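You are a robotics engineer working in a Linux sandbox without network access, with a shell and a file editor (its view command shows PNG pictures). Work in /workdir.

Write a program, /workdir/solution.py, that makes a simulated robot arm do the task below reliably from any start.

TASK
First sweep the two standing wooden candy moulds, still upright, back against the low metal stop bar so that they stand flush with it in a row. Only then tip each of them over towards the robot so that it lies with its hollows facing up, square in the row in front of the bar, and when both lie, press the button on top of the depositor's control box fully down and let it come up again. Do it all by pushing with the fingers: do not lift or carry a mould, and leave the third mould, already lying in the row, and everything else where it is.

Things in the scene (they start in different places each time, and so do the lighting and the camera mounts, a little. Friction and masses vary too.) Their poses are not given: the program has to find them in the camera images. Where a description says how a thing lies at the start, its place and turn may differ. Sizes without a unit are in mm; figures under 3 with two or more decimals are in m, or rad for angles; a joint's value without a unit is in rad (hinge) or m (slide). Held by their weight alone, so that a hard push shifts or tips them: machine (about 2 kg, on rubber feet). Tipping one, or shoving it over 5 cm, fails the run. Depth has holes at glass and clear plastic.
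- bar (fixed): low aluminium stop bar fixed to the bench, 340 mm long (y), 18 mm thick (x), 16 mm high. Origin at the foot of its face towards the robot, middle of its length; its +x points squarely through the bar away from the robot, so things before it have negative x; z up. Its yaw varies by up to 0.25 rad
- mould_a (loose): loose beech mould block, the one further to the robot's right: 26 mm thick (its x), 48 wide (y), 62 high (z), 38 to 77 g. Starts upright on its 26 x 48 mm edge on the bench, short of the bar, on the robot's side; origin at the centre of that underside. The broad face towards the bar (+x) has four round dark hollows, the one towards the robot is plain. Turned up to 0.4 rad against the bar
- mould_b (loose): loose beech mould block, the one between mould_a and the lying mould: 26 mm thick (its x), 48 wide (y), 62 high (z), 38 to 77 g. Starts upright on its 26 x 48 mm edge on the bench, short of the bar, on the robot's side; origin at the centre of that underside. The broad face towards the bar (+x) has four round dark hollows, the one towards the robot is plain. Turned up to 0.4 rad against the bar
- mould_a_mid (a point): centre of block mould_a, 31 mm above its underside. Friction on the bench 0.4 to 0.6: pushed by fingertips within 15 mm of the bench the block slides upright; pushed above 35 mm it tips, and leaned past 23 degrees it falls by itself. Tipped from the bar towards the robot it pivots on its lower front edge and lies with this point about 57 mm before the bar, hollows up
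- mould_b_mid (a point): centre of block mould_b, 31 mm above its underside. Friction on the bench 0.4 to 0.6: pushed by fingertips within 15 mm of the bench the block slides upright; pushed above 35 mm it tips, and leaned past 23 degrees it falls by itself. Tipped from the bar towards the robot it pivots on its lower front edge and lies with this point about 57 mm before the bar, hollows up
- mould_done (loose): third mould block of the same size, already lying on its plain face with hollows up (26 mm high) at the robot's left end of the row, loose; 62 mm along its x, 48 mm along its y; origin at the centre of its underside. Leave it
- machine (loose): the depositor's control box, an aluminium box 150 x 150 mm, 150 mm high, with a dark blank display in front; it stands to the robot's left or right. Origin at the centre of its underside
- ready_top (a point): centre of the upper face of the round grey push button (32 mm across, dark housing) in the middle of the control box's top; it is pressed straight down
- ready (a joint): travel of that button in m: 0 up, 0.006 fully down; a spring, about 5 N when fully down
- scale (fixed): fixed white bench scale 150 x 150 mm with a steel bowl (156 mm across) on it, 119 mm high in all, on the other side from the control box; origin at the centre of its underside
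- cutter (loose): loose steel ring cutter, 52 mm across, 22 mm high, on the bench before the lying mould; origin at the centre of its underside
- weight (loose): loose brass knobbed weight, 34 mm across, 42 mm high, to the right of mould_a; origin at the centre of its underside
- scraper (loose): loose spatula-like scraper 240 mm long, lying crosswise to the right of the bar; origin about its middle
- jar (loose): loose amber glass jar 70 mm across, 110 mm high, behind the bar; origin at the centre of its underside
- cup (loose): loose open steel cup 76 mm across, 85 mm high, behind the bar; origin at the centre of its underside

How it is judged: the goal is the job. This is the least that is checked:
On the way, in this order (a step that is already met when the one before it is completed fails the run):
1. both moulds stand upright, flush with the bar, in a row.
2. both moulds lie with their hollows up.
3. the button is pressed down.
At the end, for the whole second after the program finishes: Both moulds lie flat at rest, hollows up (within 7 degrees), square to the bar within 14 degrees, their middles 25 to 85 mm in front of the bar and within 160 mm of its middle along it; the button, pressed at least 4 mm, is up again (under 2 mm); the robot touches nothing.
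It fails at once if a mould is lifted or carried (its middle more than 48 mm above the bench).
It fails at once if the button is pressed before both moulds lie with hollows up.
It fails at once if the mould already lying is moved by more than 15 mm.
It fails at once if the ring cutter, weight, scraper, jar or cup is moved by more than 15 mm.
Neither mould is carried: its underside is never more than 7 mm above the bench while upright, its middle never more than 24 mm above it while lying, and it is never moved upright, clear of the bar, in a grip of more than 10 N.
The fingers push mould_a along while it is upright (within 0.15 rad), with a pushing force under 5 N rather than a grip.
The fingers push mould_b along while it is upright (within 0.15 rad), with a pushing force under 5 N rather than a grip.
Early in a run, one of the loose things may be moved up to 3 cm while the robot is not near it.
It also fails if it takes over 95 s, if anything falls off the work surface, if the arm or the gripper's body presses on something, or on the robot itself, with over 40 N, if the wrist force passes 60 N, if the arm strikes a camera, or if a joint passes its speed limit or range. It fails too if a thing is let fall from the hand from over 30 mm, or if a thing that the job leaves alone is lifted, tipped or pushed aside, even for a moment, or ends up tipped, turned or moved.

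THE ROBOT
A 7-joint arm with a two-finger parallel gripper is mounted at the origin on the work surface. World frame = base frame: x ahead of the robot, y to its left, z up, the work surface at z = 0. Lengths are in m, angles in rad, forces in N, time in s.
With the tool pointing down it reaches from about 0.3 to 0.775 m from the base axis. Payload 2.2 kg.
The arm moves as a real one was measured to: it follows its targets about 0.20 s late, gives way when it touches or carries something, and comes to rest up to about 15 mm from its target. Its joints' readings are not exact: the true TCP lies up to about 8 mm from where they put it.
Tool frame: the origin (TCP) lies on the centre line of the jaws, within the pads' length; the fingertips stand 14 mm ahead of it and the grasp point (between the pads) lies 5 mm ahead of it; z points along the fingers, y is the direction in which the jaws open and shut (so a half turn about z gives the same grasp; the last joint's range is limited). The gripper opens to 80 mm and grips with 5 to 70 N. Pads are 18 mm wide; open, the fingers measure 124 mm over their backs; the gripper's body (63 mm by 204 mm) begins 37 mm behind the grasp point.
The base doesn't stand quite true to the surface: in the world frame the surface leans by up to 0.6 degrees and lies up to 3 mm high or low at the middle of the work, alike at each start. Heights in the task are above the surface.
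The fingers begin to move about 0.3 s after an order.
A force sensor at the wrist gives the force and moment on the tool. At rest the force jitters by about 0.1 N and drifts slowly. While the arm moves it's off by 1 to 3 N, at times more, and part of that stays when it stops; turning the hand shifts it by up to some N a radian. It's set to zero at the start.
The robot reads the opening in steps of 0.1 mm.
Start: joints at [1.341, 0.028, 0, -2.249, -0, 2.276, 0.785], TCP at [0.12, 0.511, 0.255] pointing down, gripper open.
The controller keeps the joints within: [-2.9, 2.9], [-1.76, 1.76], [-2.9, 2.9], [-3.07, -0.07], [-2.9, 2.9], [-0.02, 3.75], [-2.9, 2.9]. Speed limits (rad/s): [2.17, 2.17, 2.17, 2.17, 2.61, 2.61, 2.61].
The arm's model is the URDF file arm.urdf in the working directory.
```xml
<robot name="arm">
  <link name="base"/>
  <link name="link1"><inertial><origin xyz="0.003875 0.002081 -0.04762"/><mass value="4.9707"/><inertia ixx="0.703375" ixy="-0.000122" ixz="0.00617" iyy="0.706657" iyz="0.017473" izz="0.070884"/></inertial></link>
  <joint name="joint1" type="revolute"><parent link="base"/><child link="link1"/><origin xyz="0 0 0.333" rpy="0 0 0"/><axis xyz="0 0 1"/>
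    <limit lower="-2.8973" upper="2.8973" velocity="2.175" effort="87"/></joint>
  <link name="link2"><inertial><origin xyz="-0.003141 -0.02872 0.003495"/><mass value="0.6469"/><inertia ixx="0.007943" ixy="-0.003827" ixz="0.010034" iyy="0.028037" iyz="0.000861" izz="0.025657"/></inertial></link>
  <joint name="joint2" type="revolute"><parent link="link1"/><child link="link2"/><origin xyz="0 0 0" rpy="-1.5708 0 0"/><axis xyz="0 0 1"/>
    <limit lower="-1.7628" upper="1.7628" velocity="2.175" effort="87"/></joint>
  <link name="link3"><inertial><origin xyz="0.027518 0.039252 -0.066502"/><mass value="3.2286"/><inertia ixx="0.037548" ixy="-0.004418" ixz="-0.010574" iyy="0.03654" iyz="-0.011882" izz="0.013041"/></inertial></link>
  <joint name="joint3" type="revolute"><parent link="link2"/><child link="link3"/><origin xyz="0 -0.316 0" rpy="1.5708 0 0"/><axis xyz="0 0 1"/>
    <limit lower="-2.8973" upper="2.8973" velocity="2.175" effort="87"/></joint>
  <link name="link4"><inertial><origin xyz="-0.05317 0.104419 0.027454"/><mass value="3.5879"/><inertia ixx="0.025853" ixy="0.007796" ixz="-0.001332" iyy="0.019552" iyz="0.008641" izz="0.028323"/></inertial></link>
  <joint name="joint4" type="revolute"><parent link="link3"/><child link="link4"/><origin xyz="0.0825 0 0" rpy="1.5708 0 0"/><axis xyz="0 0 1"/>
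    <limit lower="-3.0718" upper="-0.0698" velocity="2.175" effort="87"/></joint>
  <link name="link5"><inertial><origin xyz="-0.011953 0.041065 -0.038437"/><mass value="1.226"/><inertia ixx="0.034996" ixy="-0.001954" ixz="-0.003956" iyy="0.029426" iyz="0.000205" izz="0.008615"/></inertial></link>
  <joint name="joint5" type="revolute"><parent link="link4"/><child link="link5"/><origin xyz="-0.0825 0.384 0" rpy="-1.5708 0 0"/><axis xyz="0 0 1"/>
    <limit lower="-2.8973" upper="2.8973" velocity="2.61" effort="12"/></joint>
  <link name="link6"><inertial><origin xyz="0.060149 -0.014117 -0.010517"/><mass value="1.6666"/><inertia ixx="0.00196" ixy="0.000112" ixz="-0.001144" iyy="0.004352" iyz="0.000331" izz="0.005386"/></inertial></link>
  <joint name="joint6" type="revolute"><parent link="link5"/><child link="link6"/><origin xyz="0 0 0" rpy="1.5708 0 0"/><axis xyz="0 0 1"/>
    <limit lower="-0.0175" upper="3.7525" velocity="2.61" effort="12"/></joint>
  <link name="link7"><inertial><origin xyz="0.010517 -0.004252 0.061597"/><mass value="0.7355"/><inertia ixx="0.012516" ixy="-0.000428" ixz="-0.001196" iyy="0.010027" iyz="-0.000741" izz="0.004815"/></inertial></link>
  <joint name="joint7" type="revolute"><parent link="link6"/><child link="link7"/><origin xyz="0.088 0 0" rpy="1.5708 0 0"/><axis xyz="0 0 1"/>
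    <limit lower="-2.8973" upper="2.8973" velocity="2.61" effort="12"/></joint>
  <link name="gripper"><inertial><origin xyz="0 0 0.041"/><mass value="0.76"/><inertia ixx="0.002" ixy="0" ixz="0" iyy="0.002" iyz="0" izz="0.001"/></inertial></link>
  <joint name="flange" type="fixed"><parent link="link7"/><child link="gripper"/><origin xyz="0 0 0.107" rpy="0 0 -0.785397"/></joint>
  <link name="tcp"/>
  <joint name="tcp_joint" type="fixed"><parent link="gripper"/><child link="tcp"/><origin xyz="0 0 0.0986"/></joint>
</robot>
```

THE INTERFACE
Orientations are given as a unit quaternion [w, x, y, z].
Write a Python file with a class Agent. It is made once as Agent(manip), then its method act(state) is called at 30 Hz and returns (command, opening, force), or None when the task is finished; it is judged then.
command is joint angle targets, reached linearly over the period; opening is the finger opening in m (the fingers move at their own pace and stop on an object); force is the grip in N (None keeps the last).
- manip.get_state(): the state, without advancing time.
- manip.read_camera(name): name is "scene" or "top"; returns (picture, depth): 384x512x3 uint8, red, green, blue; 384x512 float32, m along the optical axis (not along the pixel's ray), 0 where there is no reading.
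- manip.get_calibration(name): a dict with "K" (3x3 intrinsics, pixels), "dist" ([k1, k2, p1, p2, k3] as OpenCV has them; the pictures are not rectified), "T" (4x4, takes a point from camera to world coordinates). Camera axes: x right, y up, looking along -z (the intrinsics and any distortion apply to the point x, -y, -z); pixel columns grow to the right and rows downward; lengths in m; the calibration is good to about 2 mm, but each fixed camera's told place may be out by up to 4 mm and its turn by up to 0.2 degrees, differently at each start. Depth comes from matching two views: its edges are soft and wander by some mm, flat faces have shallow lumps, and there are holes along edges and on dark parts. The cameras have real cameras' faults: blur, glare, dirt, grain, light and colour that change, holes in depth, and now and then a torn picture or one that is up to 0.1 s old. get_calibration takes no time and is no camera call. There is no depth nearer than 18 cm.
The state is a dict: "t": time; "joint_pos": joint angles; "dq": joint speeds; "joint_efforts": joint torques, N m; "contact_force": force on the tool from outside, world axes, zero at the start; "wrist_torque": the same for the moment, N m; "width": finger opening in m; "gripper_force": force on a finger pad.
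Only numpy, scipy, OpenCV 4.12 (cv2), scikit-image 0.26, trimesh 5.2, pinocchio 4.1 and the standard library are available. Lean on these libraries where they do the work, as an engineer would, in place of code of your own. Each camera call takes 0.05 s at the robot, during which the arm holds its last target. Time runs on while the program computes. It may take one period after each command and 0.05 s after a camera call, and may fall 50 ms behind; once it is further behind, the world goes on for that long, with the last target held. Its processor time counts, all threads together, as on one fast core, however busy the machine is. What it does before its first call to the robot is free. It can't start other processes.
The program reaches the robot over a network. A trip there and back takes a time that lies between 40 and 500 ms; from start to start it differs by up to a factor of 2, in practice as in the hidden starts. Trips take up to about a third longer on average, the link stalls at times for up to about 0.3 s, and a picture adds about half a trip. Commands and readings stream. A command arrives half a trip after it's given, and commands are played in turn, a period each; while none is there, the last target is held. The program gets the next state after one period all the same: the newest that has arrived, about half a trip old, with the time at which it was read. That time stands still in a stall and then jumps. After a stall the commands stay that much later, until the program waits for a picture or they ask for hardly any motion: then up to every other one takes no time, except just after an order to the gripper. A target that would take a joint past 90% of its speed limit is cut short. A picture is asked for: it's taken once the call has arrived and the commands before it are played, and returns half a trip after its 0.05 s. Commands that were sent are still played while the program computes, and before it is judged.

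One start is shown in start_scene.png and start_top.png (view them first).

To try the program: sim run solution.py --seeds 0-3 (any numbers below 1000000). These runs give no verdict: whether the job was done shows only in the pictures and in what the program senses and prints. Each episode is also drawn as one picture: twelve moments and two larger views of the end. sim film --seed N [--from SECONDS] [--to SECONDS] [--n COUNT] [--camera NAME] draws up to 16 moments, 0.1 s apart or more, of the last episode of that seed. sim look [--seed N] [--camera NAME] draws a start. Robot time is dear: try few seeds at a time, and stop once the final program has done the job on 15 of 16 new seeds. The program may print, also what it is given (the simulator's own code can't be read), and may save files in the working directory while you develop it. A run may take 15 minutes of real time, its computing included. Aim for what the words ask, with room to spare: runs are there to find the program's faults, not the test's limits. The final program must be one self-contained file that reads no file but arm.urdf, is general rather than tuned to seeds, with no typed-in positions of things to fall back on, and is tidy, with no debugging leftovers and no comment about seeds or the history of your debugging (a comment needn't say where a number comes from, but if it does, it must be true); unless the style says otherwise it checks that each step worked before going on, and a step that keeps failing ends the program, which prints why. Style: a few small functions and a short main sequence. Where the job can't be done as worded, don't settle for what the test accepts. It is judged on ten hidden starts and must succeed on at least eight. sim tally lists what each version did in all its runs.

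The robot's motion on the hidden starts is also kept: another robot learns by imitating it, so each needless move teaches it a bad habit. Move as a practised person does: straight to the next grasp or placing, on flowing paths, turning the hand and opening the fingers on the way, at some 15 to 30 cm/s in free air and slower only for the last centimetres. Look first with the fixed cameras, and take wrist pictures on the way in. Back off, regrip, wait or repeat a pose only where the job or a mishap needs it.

View /workdir/start_scene.png

View /workdir/start_top.png

```bash
cd /workdir; ls -la; sim --help; sim run --help; sim look --help; sim film --help; nproc; python -V
```

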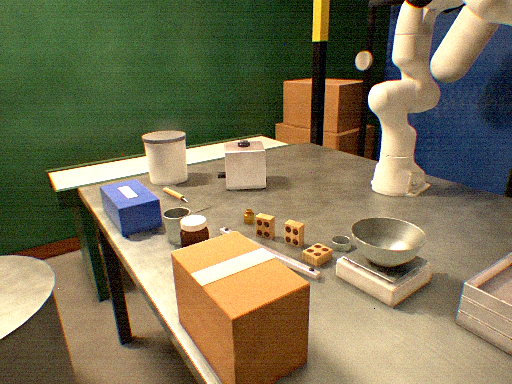

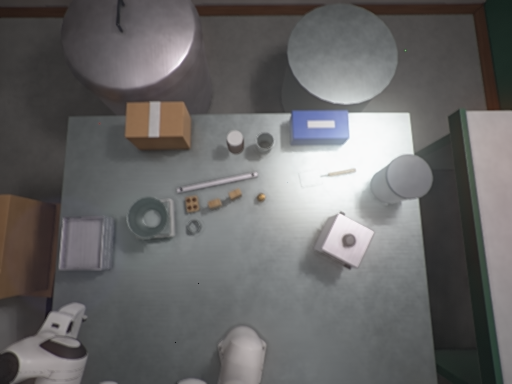

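```text
total 608
drwxr-xr-x  3 agent agent   4096 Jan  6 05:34 .
drwxr-xr-x 23 root  root    4096 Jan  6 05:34 ..
-rw-r--r--  1 agent agent   3571 Jan  1  1970 arm.urdf
drwxr-xr-x  2 agent agent   4096 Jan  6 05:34 pics
-rw-r--r--  1 agent agent 428380 Jan  1  1970 start_scene.png
-rw-r--r--  1 agent agent 174353 Jan  1  1970 start_top.png
usage: sim [-h] {run,look,film,tally} ...

positional arguments:
  {run,look,film,tally}

options:
  -h, --help            show this help message and exit
usage: sim run [-h] [--seeds SEEDS] [--film] program

positional arguments:
  program

options:
  -h, --help     show this help message and exit
  --seeds SEEDS
  --film
usage: sim look [-h] [--seed SEED] [--camera CAMERA]

options:
  -h, --help       show this help message and exit
  --seed SEED
  --camera CAMERA
usage: sim film [-h] [--seed SEED] [--from START] [--to STOP] [--n N]
                [--camera CAMERA]

options:
  -h, --help       show this help message and exit
  --seed SEED
  --from START
  --to STOP
  --n N
  --camera CAMERA
4
Python 3.13.15
```

```bash
cd /workdir; mkdir -p dev data; cat > dev/grab.py <<'E'
import numpy as np, pickle, time, glob
class Agent:
    def __init__(s, m): s.m=m
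    def act(s, st):
        d={'cal':{c:s.m.get_calibration(c) for c in('scene','top')},'scene':[],'top':[],'t':[]}
        for i in range(4):
            for c in('top','scene'):
                d[c].append(s.m.read_camera(c)); d['t'].append(s.m.get_state()['t'])
        print(st, d['t'], d['cal'])
        pickle.dump(d,open('/workdir/data/g%d.pkl'%time.time_ns(),'wb'))
        return None
E
time sim run dev/grab.py --seeds 0-1; ls -la data pics; sim tally
```

```text
seed 0: ran (2.93 s)
  peaks (forces smoothed over 0.04 s; joint_speed as a share of its limit): {'wrist_N': 0.03, 'joint_speed': 0.0}
  printed:
    {'t': 0.0, 'joint_pos': array([ 1.34089804e+00,  2.71544691e-02,  1.03781949e-04, -2.25098876e+00,
           -3.18877388e-07,  2.27628359e+00,  7.85403655e-01]), 'dq': array([-0.00129835, -0.00041663, -0.00107229,  0.00037009,  0.000509  ,
            0.0017934 ,  0.00031421]), 'joint_efforts': array([-2.38703269e-01, -2.91952490e+01, -1.63734095e-01,  2.12040425e+01,
            4.77765326e-01,  2.34838360e+00,  1.10809395e-02]), 'contact_force': array([0., 0., 0.]), 'wrist_torque': array([-0.00390947, -0.00252879, -0.00588047]), 'gripper_force': 0.0, 'width': 0.080484} [0.1583, 0.3833, 0.5833, 0.775, 0.975, 1.1833, 1.3833, 1.5833] {'scene': {'K': array([[369.11466667,   0.        , 255.5       ],
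           [  0.        , 369.11466667, 191.5       ],
           [  0.        ,   0.        ,   1.        ]]), 'dist': array([-0.,  0.,  0.,  0.,  0.]), 'T': array([[-0.84500848, -0.18764588,  0.50074912,  1.09947975],
           [ 0.53459263, -0.31935109,  0.78244847,  0.77902602],
           [ 0.01309155,  0.92887238,  0.37016849,  0.49641548],
           [ 0.        ,  0.        ,  0.        ,  1.        ]])}, 'top': {'K': array([[310.856,   0.   , 251.748],
           [  0.   , 310.816, 195.22 ],
           [  0.   ,   0.   ,   1.   ]]), 'dist': array([-0.04981,  0.05189, -0.00034,  0.00079, -0.01515]), 'T': array([[-2.44235194e-02,  9.79859497e-01, -1.98188947e-01,
             3.64354461e-01],
           [-9.99701269e-01, -2.41231990e-02,  3.92997523e-03,
            -4.64903041e-02],
           [-9.30127871e-04,  1.98225726e-01,  9.80155955e-01,
             1.24051905e+00],
           [ 0.00000000e+00,  0.00000000e+00,  0.00000000e+00,
             1.00000000e+00]])}}
seed 1: ran (3.32 s)
  peaks (forces smoothed over 0.04 s; joint_speed as a share of its limit): {'wrist_N': 0.03, 'joint_speed': 0.0}
  printed:
    {'t': 0.0, 'joint_pos': array([ 1.34090042e+00,  2.71566511e-02,  1.00461595e-04, -2.25099113e+00,
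            3.53693125e-07,  2.27628989e+00,  7.85398949e-01]), 'dq': array([-1.11367209e-03,  5.23734781e-05,  1.33713423e-03,  1.46260691e-03,
            6.67520460e-04,  8.34799269e-04,  6.76017800e-04]), 'joint_efforts': array([-2.34265929e-01, -2.91622310e+01, -1.47861127e-01,  2.12433468e+01,
            5.07177363e-01,  2.36106483e+00,  1.05639661e-02]), 'contact_force': array([0., 0., 0.]), 'wrist_torque': array([ 0.00580291, -0.01327678,  0.00392807]), 'gripper_force': 0.0, 'width': 0.080484} [0.175, 0.4417, 0.6917, 0.9333, 1.1917, 1.4417, 1.6917, 1.95] {'scene': {'K': array([[369.11466667,   0.        , 255.5       ],
           [  0.        , 369.11466667, 191.5       ],
           [  0.        ,   0.        ,   1.        ]]), 'dist': array([-0.,  0.,  0.,  0.,  0.]), 'T': array([[-0.83401946, -0.18378704,  0.52022482,  1.10113918],
           [ 0.55160078, -0.29854894,  0.77884858,  0.75699243],
           [ 0.01217029,  0.93653129,  0.3503727 ,  0.45996462],
           [ 0.        ,  0.        ,  0.        ,  1.        ]])}, 'top': {'K': array([[310.856,   0.   , 251.748],
           [  0.   , 310.816, 195.22 ],
           [  0.   ,   0.   ,   1.   ]]), 'dist': array([-0.04981,  0.05189, -0.00034,  0.00079, -0.01515]), 'T': array([[-0.04052107,  0.97774096, -0.20586563,  0.34948933],
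           [-0.99915439, -0.04108733,  0.00152546, -0.03665054],
           [-0.00696696,  0.20575336,  0.97857908,  1.26326704],
           [ 0.        ,  0.        ,  0.        ,  1.        ]])}}
2 run
data:
total 21520
drwxr-xr-x 2 agent agent     4096 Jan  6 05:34 .
drwxr-xr-x 5 agent agent     4096 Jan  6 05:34 ..
-rw-r--r-- 1 agent agent 11011821 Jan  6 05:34 g1799213694154917594.pkl
-rw-r--r-- 1 agent agent 11011821 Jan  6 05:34 g1799213694514365090.pkl

pics:
total 8
drwxr-xr-x 2 agent agent 4096 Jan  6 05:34 .
drwxr-xr-x 5 agent agent 4096 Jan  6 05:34 ..
version 1, dev/grab.py: 2 runs, on seeds 0-1; peak wrist force 0 N, highest fall 0 mm, largest shift of a thing to be left alone 0 mm
The program as it stands hasn't run.

real	0m5.374s
user	0m0.025s
sys	0m0.004s
```

```bash
cd /workdir; sed -i 's/^        print(st.*$//; s/range(4)/range(3)/' dev/grab.py; sim run dev/grab.py --seeds 2-11 | grep seed; i=0; for f in $(ls data/g*.pkl); do mv $f data/s$i.pkl; i=$((i+1)); done; sim look --seed 3; ls pics . data
cat > dev/mont.py <<'E'
import pickle,cv2,numpy as np
for c in('top','scene'):
    ims=[pickle.load(open(f'data/s{i}.pkl','rb'))[c][0][0][...,::-1] for i in range(12)]
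    cv2.imwrite(f'pics/m_{c}.png',np.vstack([np.hstack(ims[i*4:i*4+4]) for i in range(3)]))
E
python dev/mont.py
```

View /workdir/pics/m_top.png

View /workdir/pics/m_scene.png

```text
seed 2: ran (2.53 s)
seed 3: ran (2.33 s)
seed 4: ran (2.68 s)
seed 5: ran (2.39 s)
seed 6: ran (2.82 s)
seed 7: ran (2.68 s)
seed 8: ran (2.41 s)
seed 9: ran (2.82 s)
seed 10: ran (2.81 s)
seed 11: ran (2.33 s)
picture: /workdir/pics/look_1.png
.:
arm.urdf
data
dev
pics
start_scene.png
start_top.png

data:
s0.pkl
s1.pkl
s10.pkl
s11.pkl
s2.pkl
s3.pkl
s4.pkl
s5.pkl
s6.pkl
s7.pkl
s8.pkl
s9.pkl

pics:
look_1.png
```

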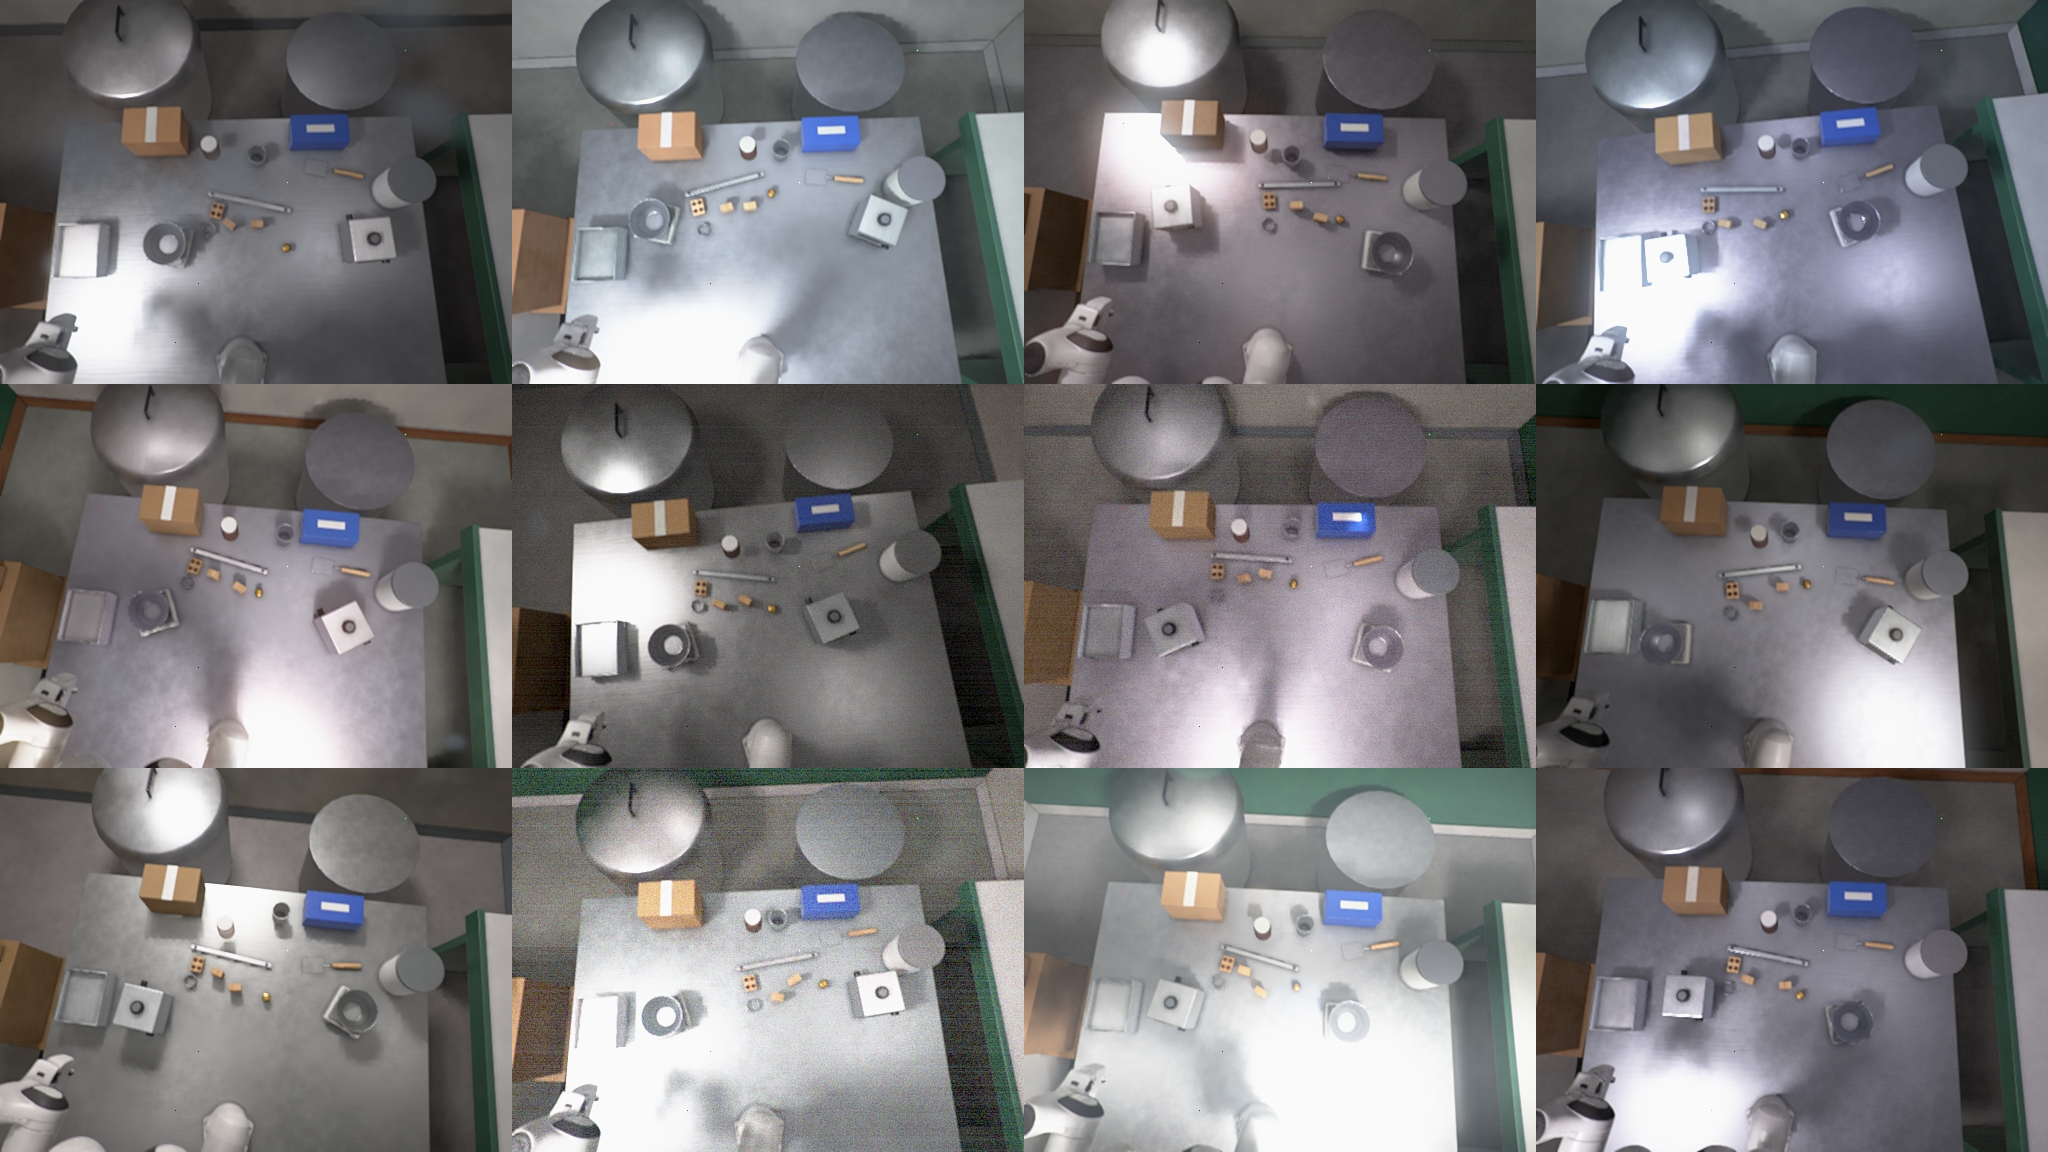

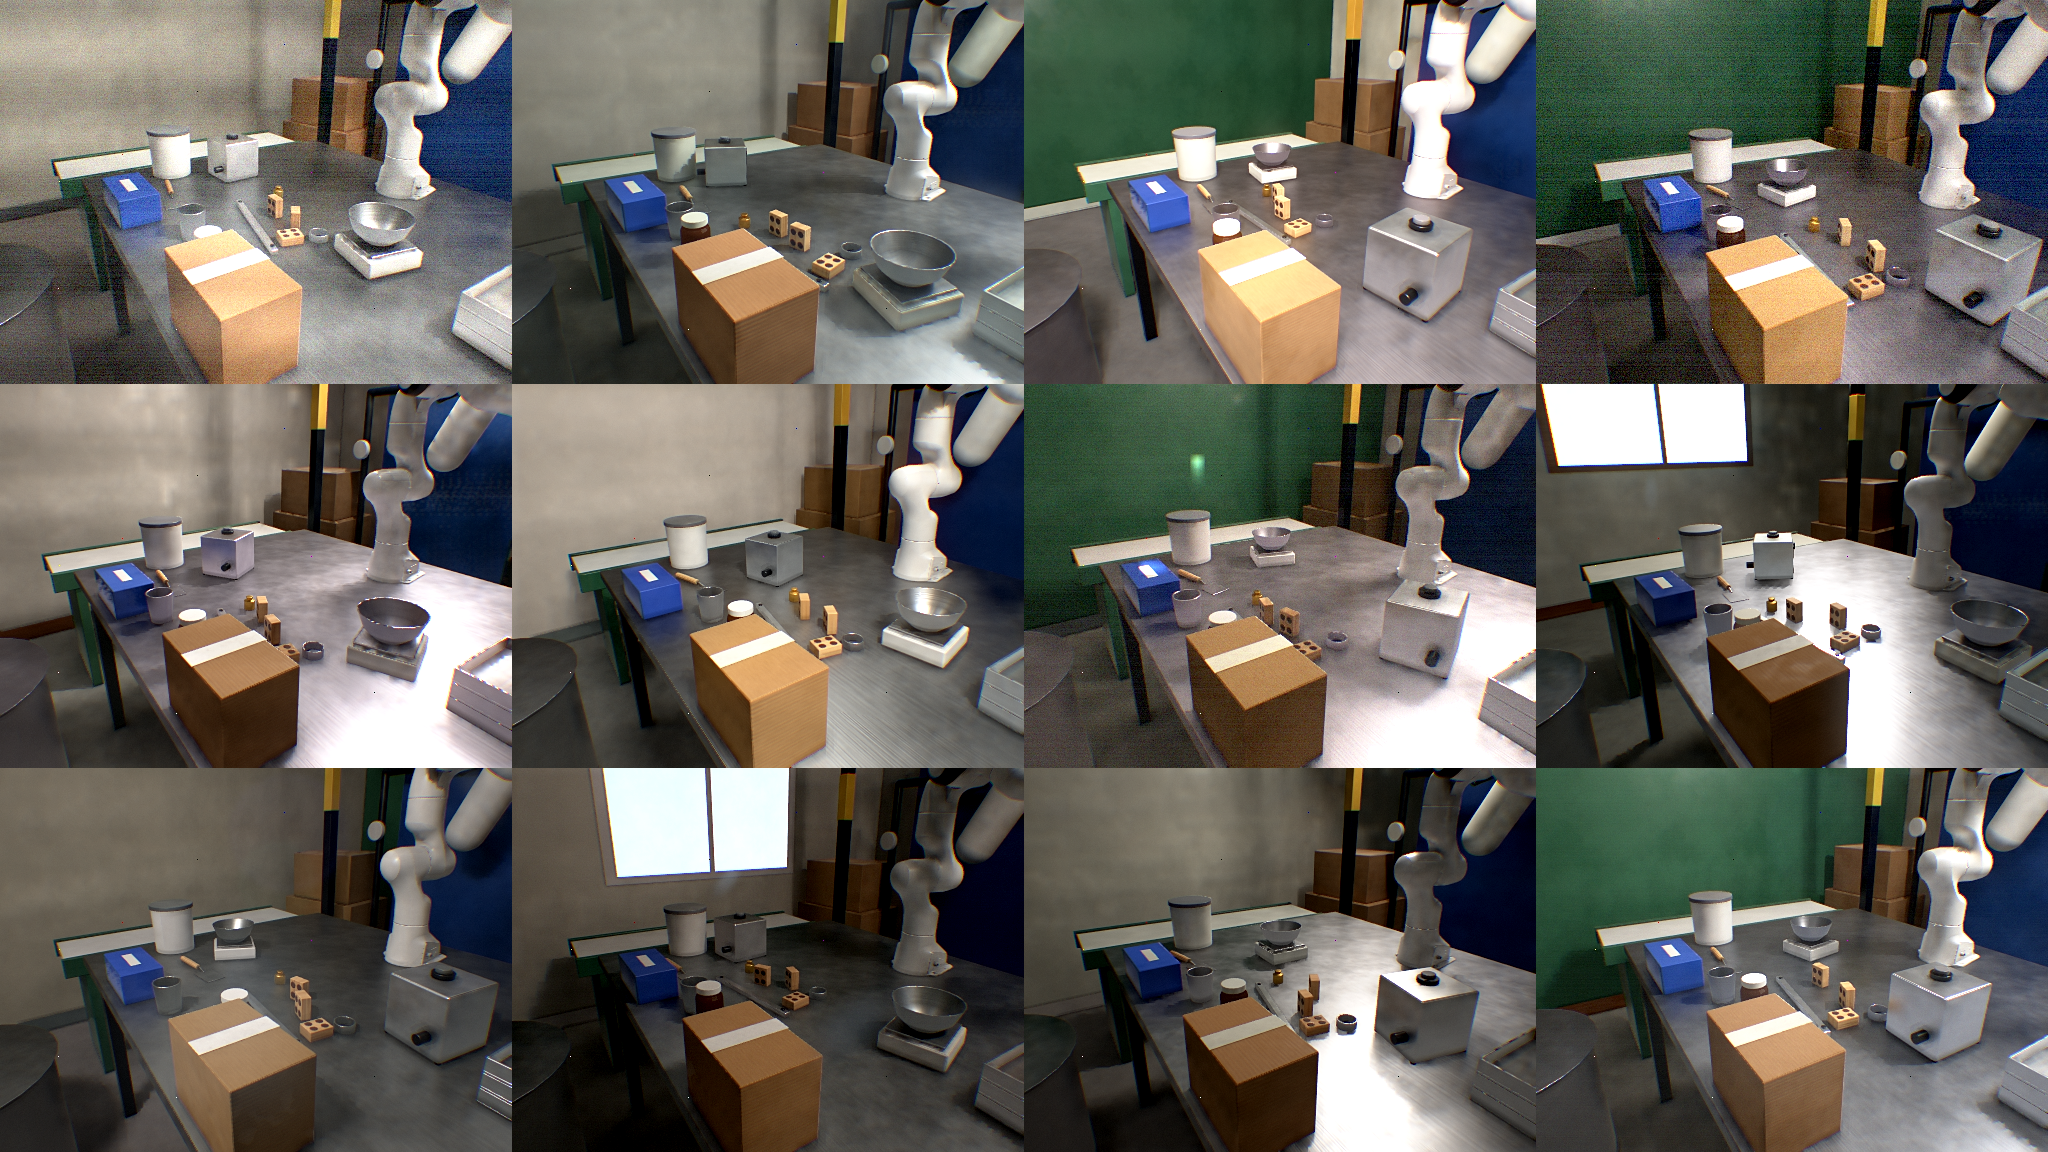

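```bash
cd /workdir; cat > dev/util.py <<'E'
import pickle,cv2,numpy as np
def load(i): return pickle.load(open(f'/workdir/data/s{i}.pkl','rb'))
def cloud(cal,d):
    v,u=np.mgrid[:384,:512]
    n=cv2.undistortPoints(np.stack([u,v],-1).reshape(-1,1,2).astype(float),cal['K'],cal['dist']).reshape(384,512,2)
    p=np.stack([n[...,0]*d,-n[...,1]*d,-d],-1)
    return p@cal['T'][:3,:3].T+cal['T'][:3,3]
def proj(cal,P):
    c=(P.reshape(-1,3)-cal['T'][:3,3])@cal['T'][:3,:3]*[1,-1,-1]
    return cv2.projectPoints(c,np.zeros(3),np.zeros(3),cal['K'],cal['dist'])[0].reshape(P.shape[:-1]+(2,))
E
cat > dev/z.py <<'E'
from util import *
rows=[]
for i in [0,2,5,6,9,10]:
    d=load(i);cal=d['cal']['top']
    im=np.mean([a for a,b in d['top']],0).astype(np.uint8)[...,::-1]
    u,v=proj(cal,np.array([.57,0.05,0.])).astype(int)
    sl=np.s_[v-45:v+45,u-65:u+65]
    r=[cv2.resize(im[sl],None,fx=4,fy=4,interpolation=cv2.INTER_NEAREST)]
    for k in range(2):
        D=d['top'][k][1];z=cloud(cal,D)[...,2]
        h=cv2.applyColorMap(np.clip((z+.015)/.085*255,0,255).astype(np.uint8),cv2.COLORMAP_TURBO);h[D==0]=0
        r.append(cv2.resize(h[sl],None,fx=4,fy=4,interpolation=cv2.INTER_NEAREST))
    rows.append(np.hstack(r))
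cv2.imwrite('pics/z.png',np.vstack(rows))
rows=[]
for i in [0,2,5,6,9,10]:
    d=load(i);cal=d['cal']['scene']
    im=np.mean([a for a,b in d['scene']],0).astype(np.uint8)[...,::-1]
    u,v=proj(cal,np.array([.55,0.05,0.02])).astype(int)
    sl=np.s_[v-45:v+45,u-65:u+65]
    r=[cv2.resize(im[sl],None,fx=4,fy=4,interpolation=cv2.INTER_NEAREST)]
    for k in range(2):
        D=d['scene'][k][1];z=cloud(cal,D)[...,2]
        h=cv2.applyColorMap(np.clip((z+.015)/.085*255,0,255).astype(np.uint8),cv2.COLORMAP_TURBO);h[D==0]=0
        r.append(cv2.resize(h[sl],None,fx=4,fy=4,interpolation=cv2.INTER_NEAREST))
    rows.append(np.hstack(r))
cv2.imwrite('pics/z2.png',np.vstack(rows))
E
python dev/z.py
```

View /workdir/pics/z.png

View /workdir/pics/z2.png

View /workdir/pics/look_1.png

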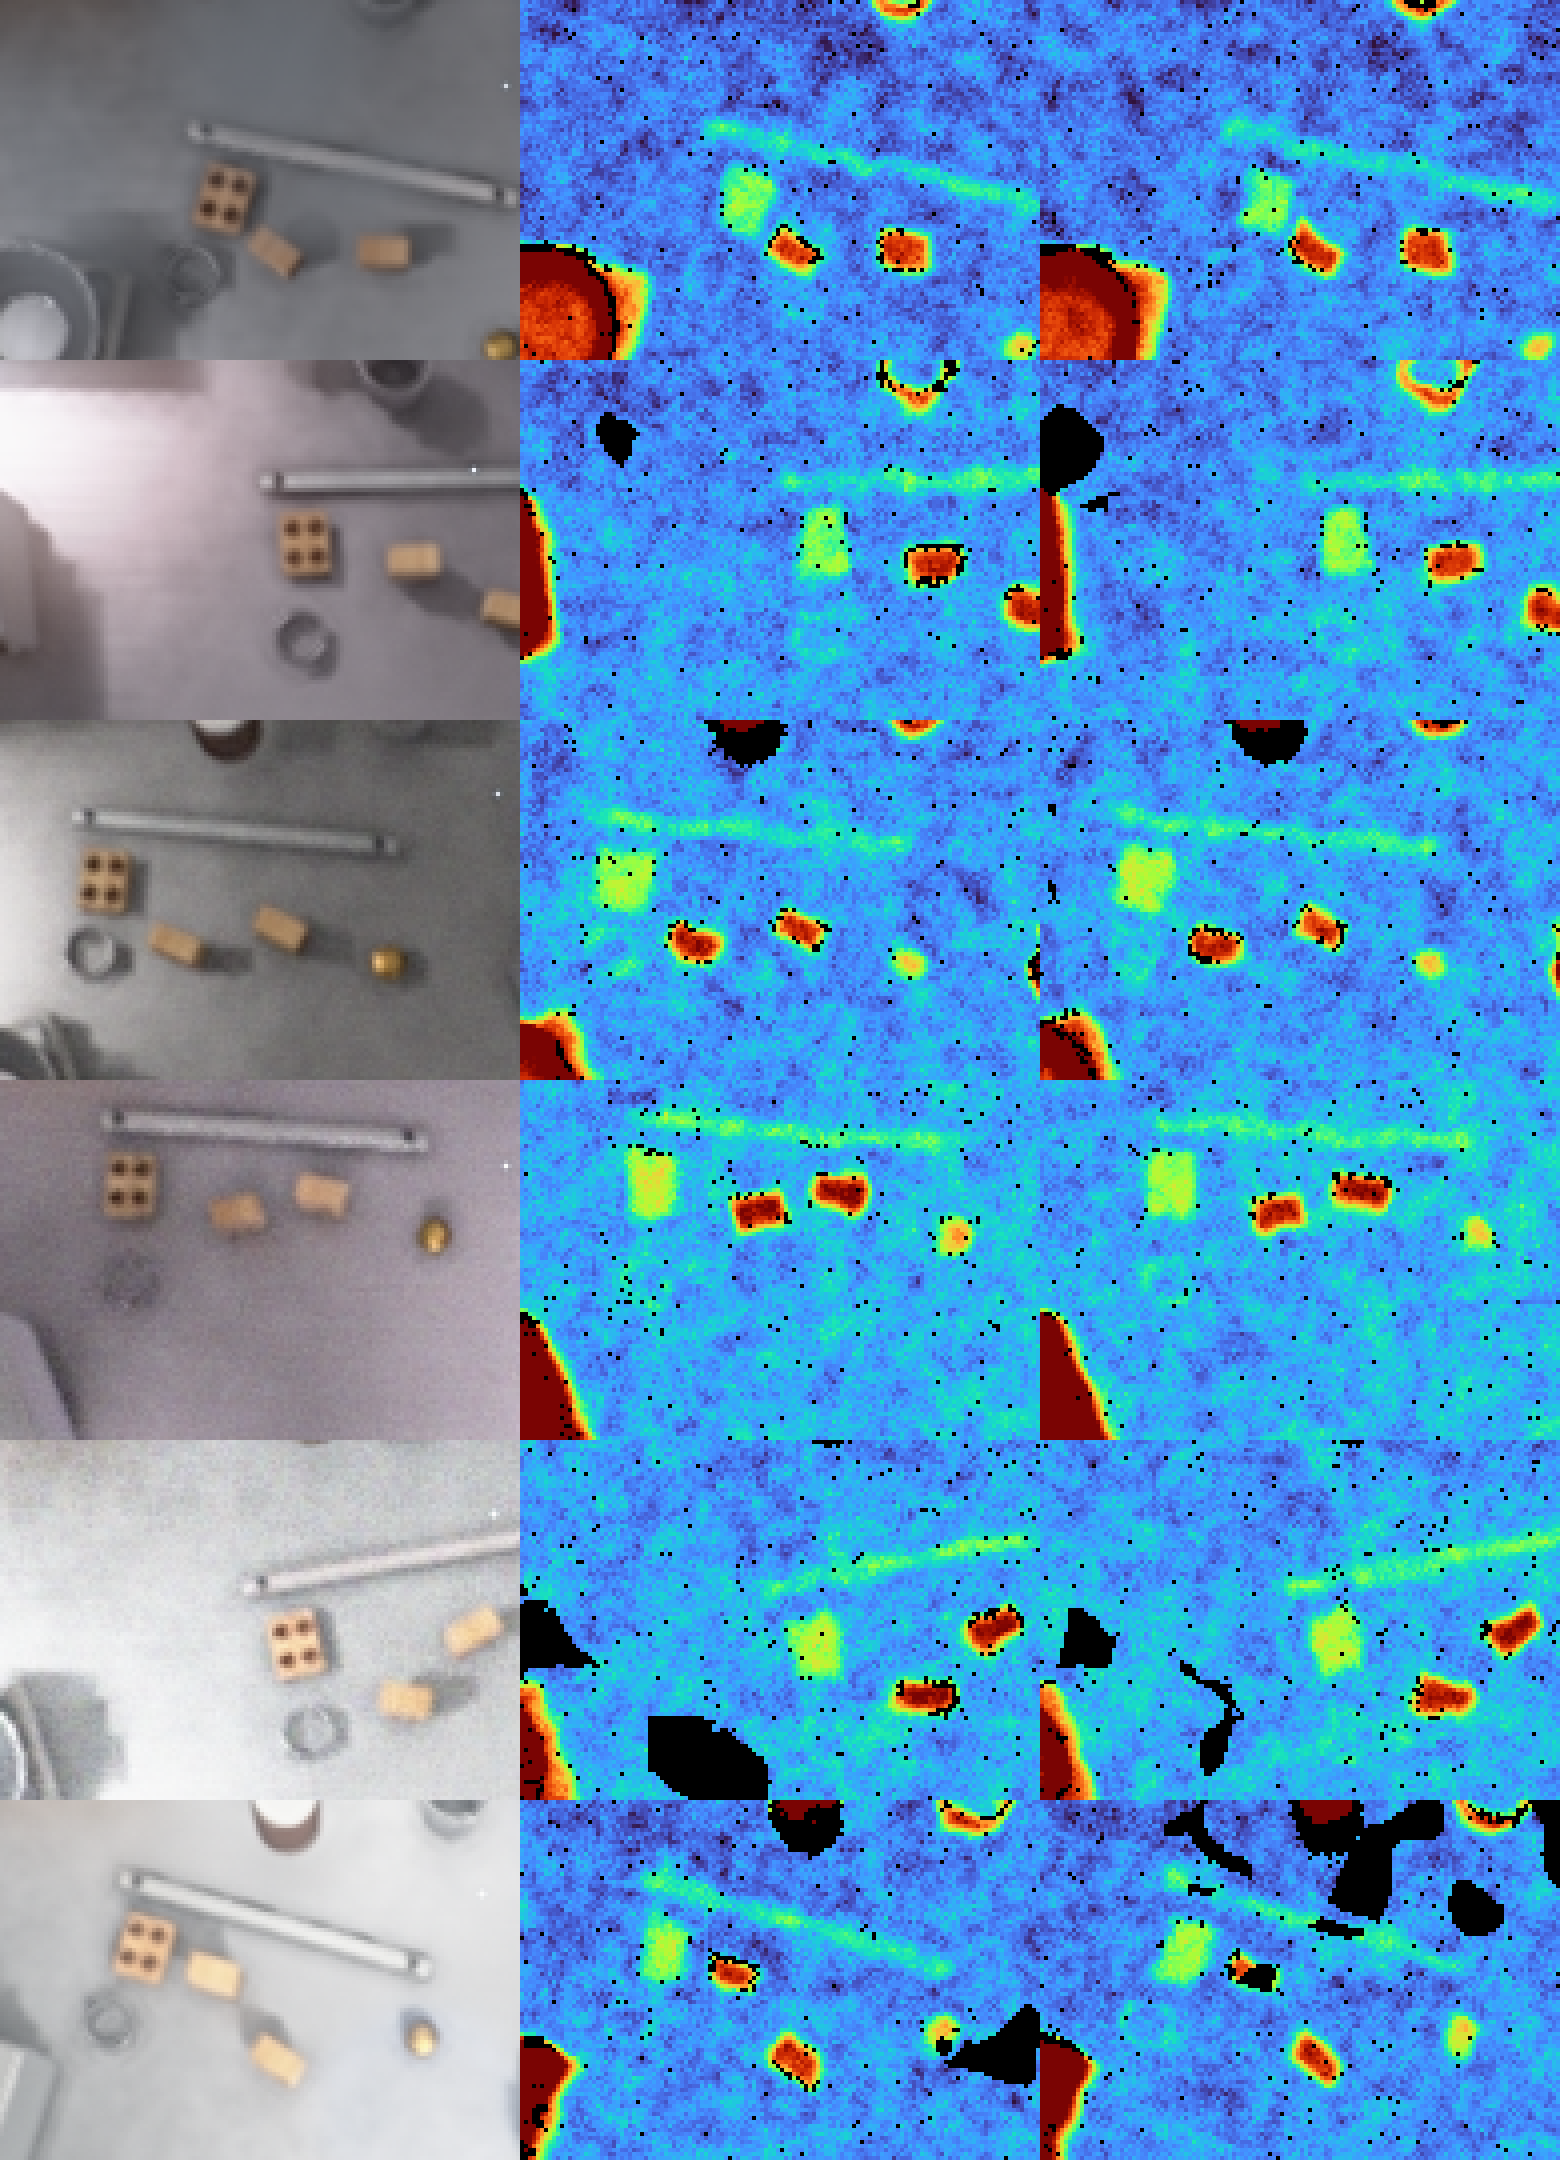

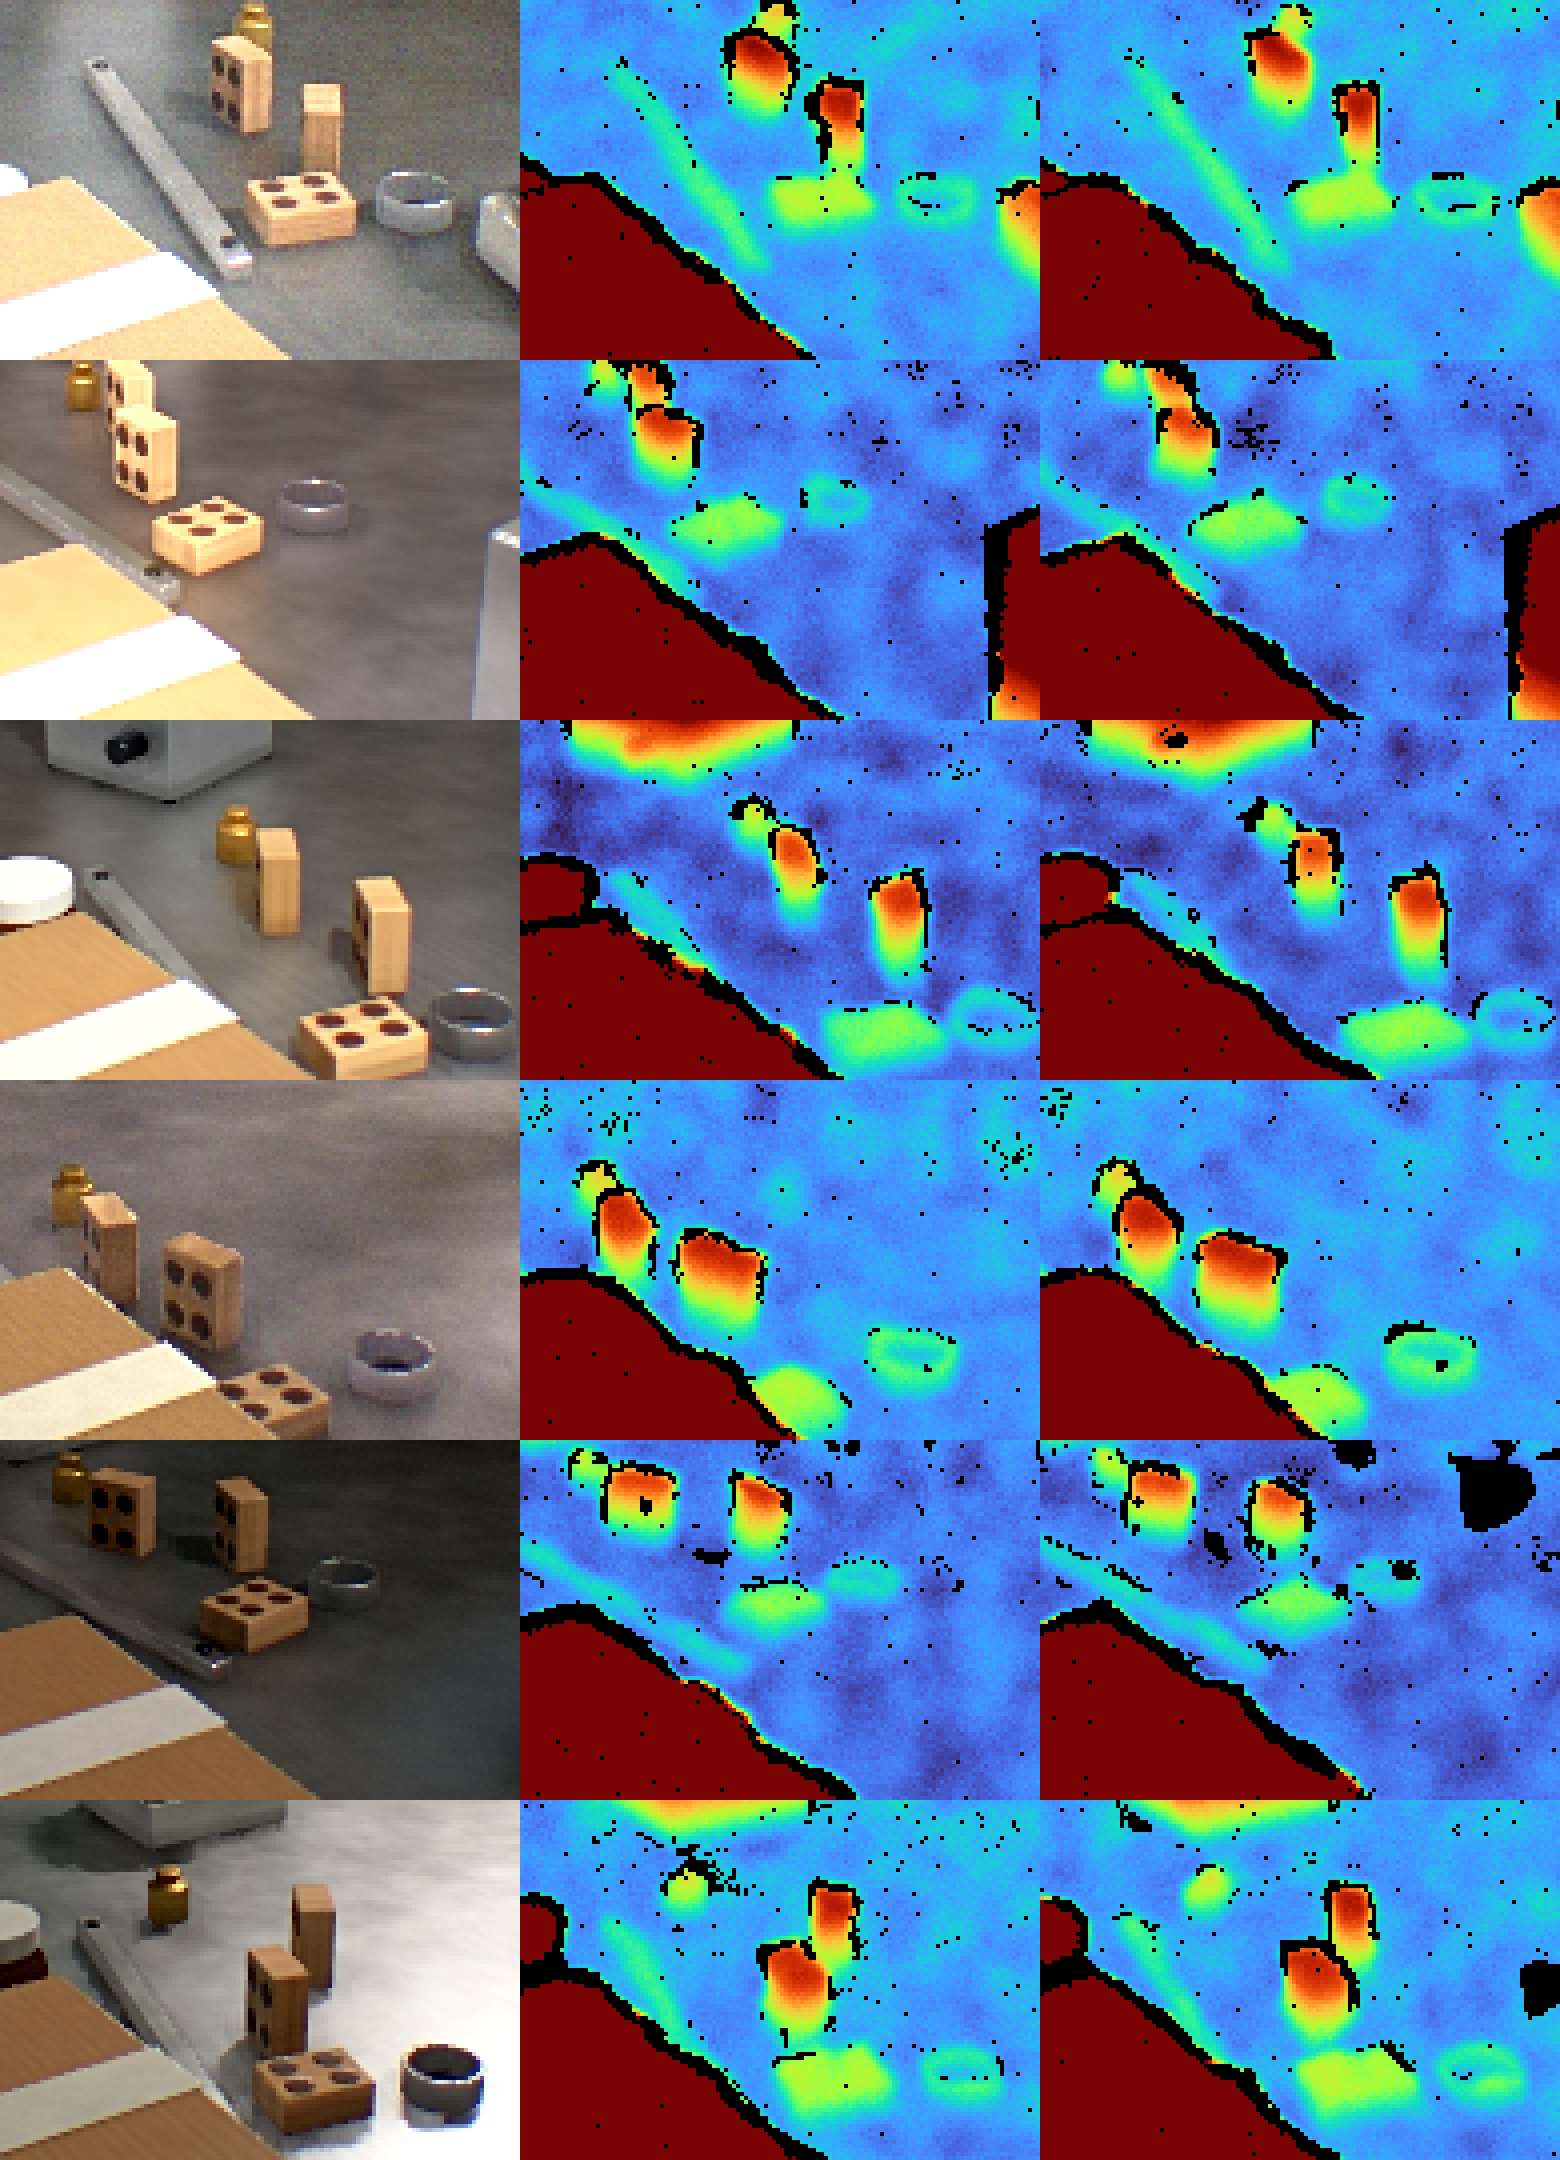

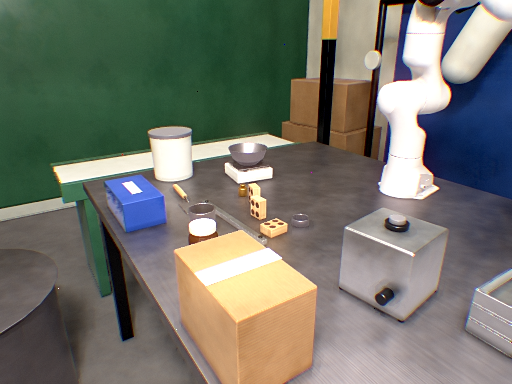

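```bash
cd /workdir; cat > dev/exp1.py <<'E'
import numpy as np, pickle, time, pinocchio as pin
from scipy.spatial.transform import Rotation as Rot
M=pin.buildModelFromUrdf('arm.urdf');D=M.createData();F=M.getFrameId('tcp')
def fk(q):
    pin.framesForwardKinematics(M,D,q);return D.oMf[F].translation.copy(),D.oMf[F].rotation.copy()
def ik(q,p,R):
    q=q.copy()
    for _ in range(4):
        pp,RR=fk(q);e=np.r_[p-pp,pin.log3(R@RR.T)]
        J=pin.computeFrameJacobian(M,D,q,F,pin.LOCAL_WORLD_ALIGNED)
        Ji=J.T@np.linalg.inv(J@J.T+1e-5*np.eye(6))
        n=np.zeros(7);n[2]=-.05*q[2]
        q+=Ji@e+n-Ji@J@n
    return q
def ori(yaw,lean):
    return Rot.from_euler('ZY',[yaw,-lean]).as_matrix()@np.array([[0,1,0],[1,0,0],[0,0,-1.]])
class Agent:
    def __init__(s,m): s.m=m;s.g=s.run();s.log=[];s.pics=[];s.w=.08
    def act(s,st):
        s.st=st;c=next(s.g,None)
        if c is None:
            pickle.dump(dict(log=s.log,pics=s.pics,cal={c:s.m.get_calibration(c) for c in('scene','top')}),open('/workdir/data/e%d.pkl'%time.time_ns(),'wb'));return None
        s.log.append((c.copy(),st));return c,s.w,10
    def move(s,p,R,T,lin=False,stop=None):
        p0,R0=fk(s.q);w=pin.log3(R@R0.T);n=int(T*30)
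        for i in range(1,n+1):
            u=i/n
            if not lin:u=u**3*(10-15*u+6*u*u)
            s.q=ik(s.q,p0+u*(np.array(p)-p0),pin.exp3(w*u)@R0);yield s.q
            if stop and stop():return
    def hold(s,T):
        for i in range(int(T*30)):yield s.q
    def pic(s):
        s.pics.append(dict(top=s.m.read_camera('top'),scene=s.m.read_camera('scene'),st=s.m.get_state(),i=len(s.log)))
    def run(s):
        s.q=s.st['joint_pos'].copy();s.pic()
        R=ori(0,.63)
        yield from s.move([.42,.1,.24],R,2.5)
        yield from s.move([.47,0,.14],R,1)
        yield from s.hold(1);s.pic()
        yield from s.move([.57,0,.14],R,1.5)
        yield from s.hold(1);s.pic()
        yield from s.move([.52,0,.14],R,2.5,True)
        yield from s.move([.57,0,.14],R,2.5,True)
        yield from s.move([.52,0.1,.14],R,1)
        yield from s.hold(.7);s.pic()
        yield from s.move([.40,-.05,.14],R,1)
        yield from s.move([.40,-.05,.06],R,1)
        yield from s.hold(.7);s.pic()
        f0=s.st['contact_force'][2]
        yield from s.move([.40,-.05,0.0],R,4,True,lambda:s.st['contact_force'][2]-f0>10)
        yield from s.hold(.7);s.pic()
        yield from s.move([.42,-.05,.15],R,1)
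        s.w=0
        yield from s.move([.5,.1,.15],ori(0,0),1.5)
        yield from s.hold(.7);s.pic()
        yield from s.move([.36,-.05,.04],ori(0,0),1.5)
        yield from s.hold(.3)
        f0=s.st['contact_force'][2]
        yield from s.move([.36,-.05,-.03],ori(0,0),4,True,lambda:s.st['contact_force'][2]-f0>10)
        yield from s.hold(.7);s.pic()
E
sim run dev/exp1.py --seeds 1; ls data pics; python -c "import matplotlib"
```

```text
seed 1: ran (33.37 s)
  peaks (forces smoothed over 0.04 s; joint_speed as a share of its limit): {'wrist_N': 15.53, 'joint_speed': 0.86}
seed 1 drawn, picture: /workdir/pics/film_13_1.png
1 run
data:
e1799213894989542701.pkl
s0.pkl
s1.pkl
s10.pkl
s11.pkl
s2.pkl
s3.pkl
s4.pkl
s5.pkl
s6.pkl
s7.pkl
s8.pkl
s9.pkl

pics:
film_13_1.png
look_1.png
m_scene.png
m_top.png
z.png
z2.png
Traceback (most recent call last):
  File "<string>", line 1, in <module>
    import matplotlib
ModuleNotFoundError: No module named 'matplotlib'
```

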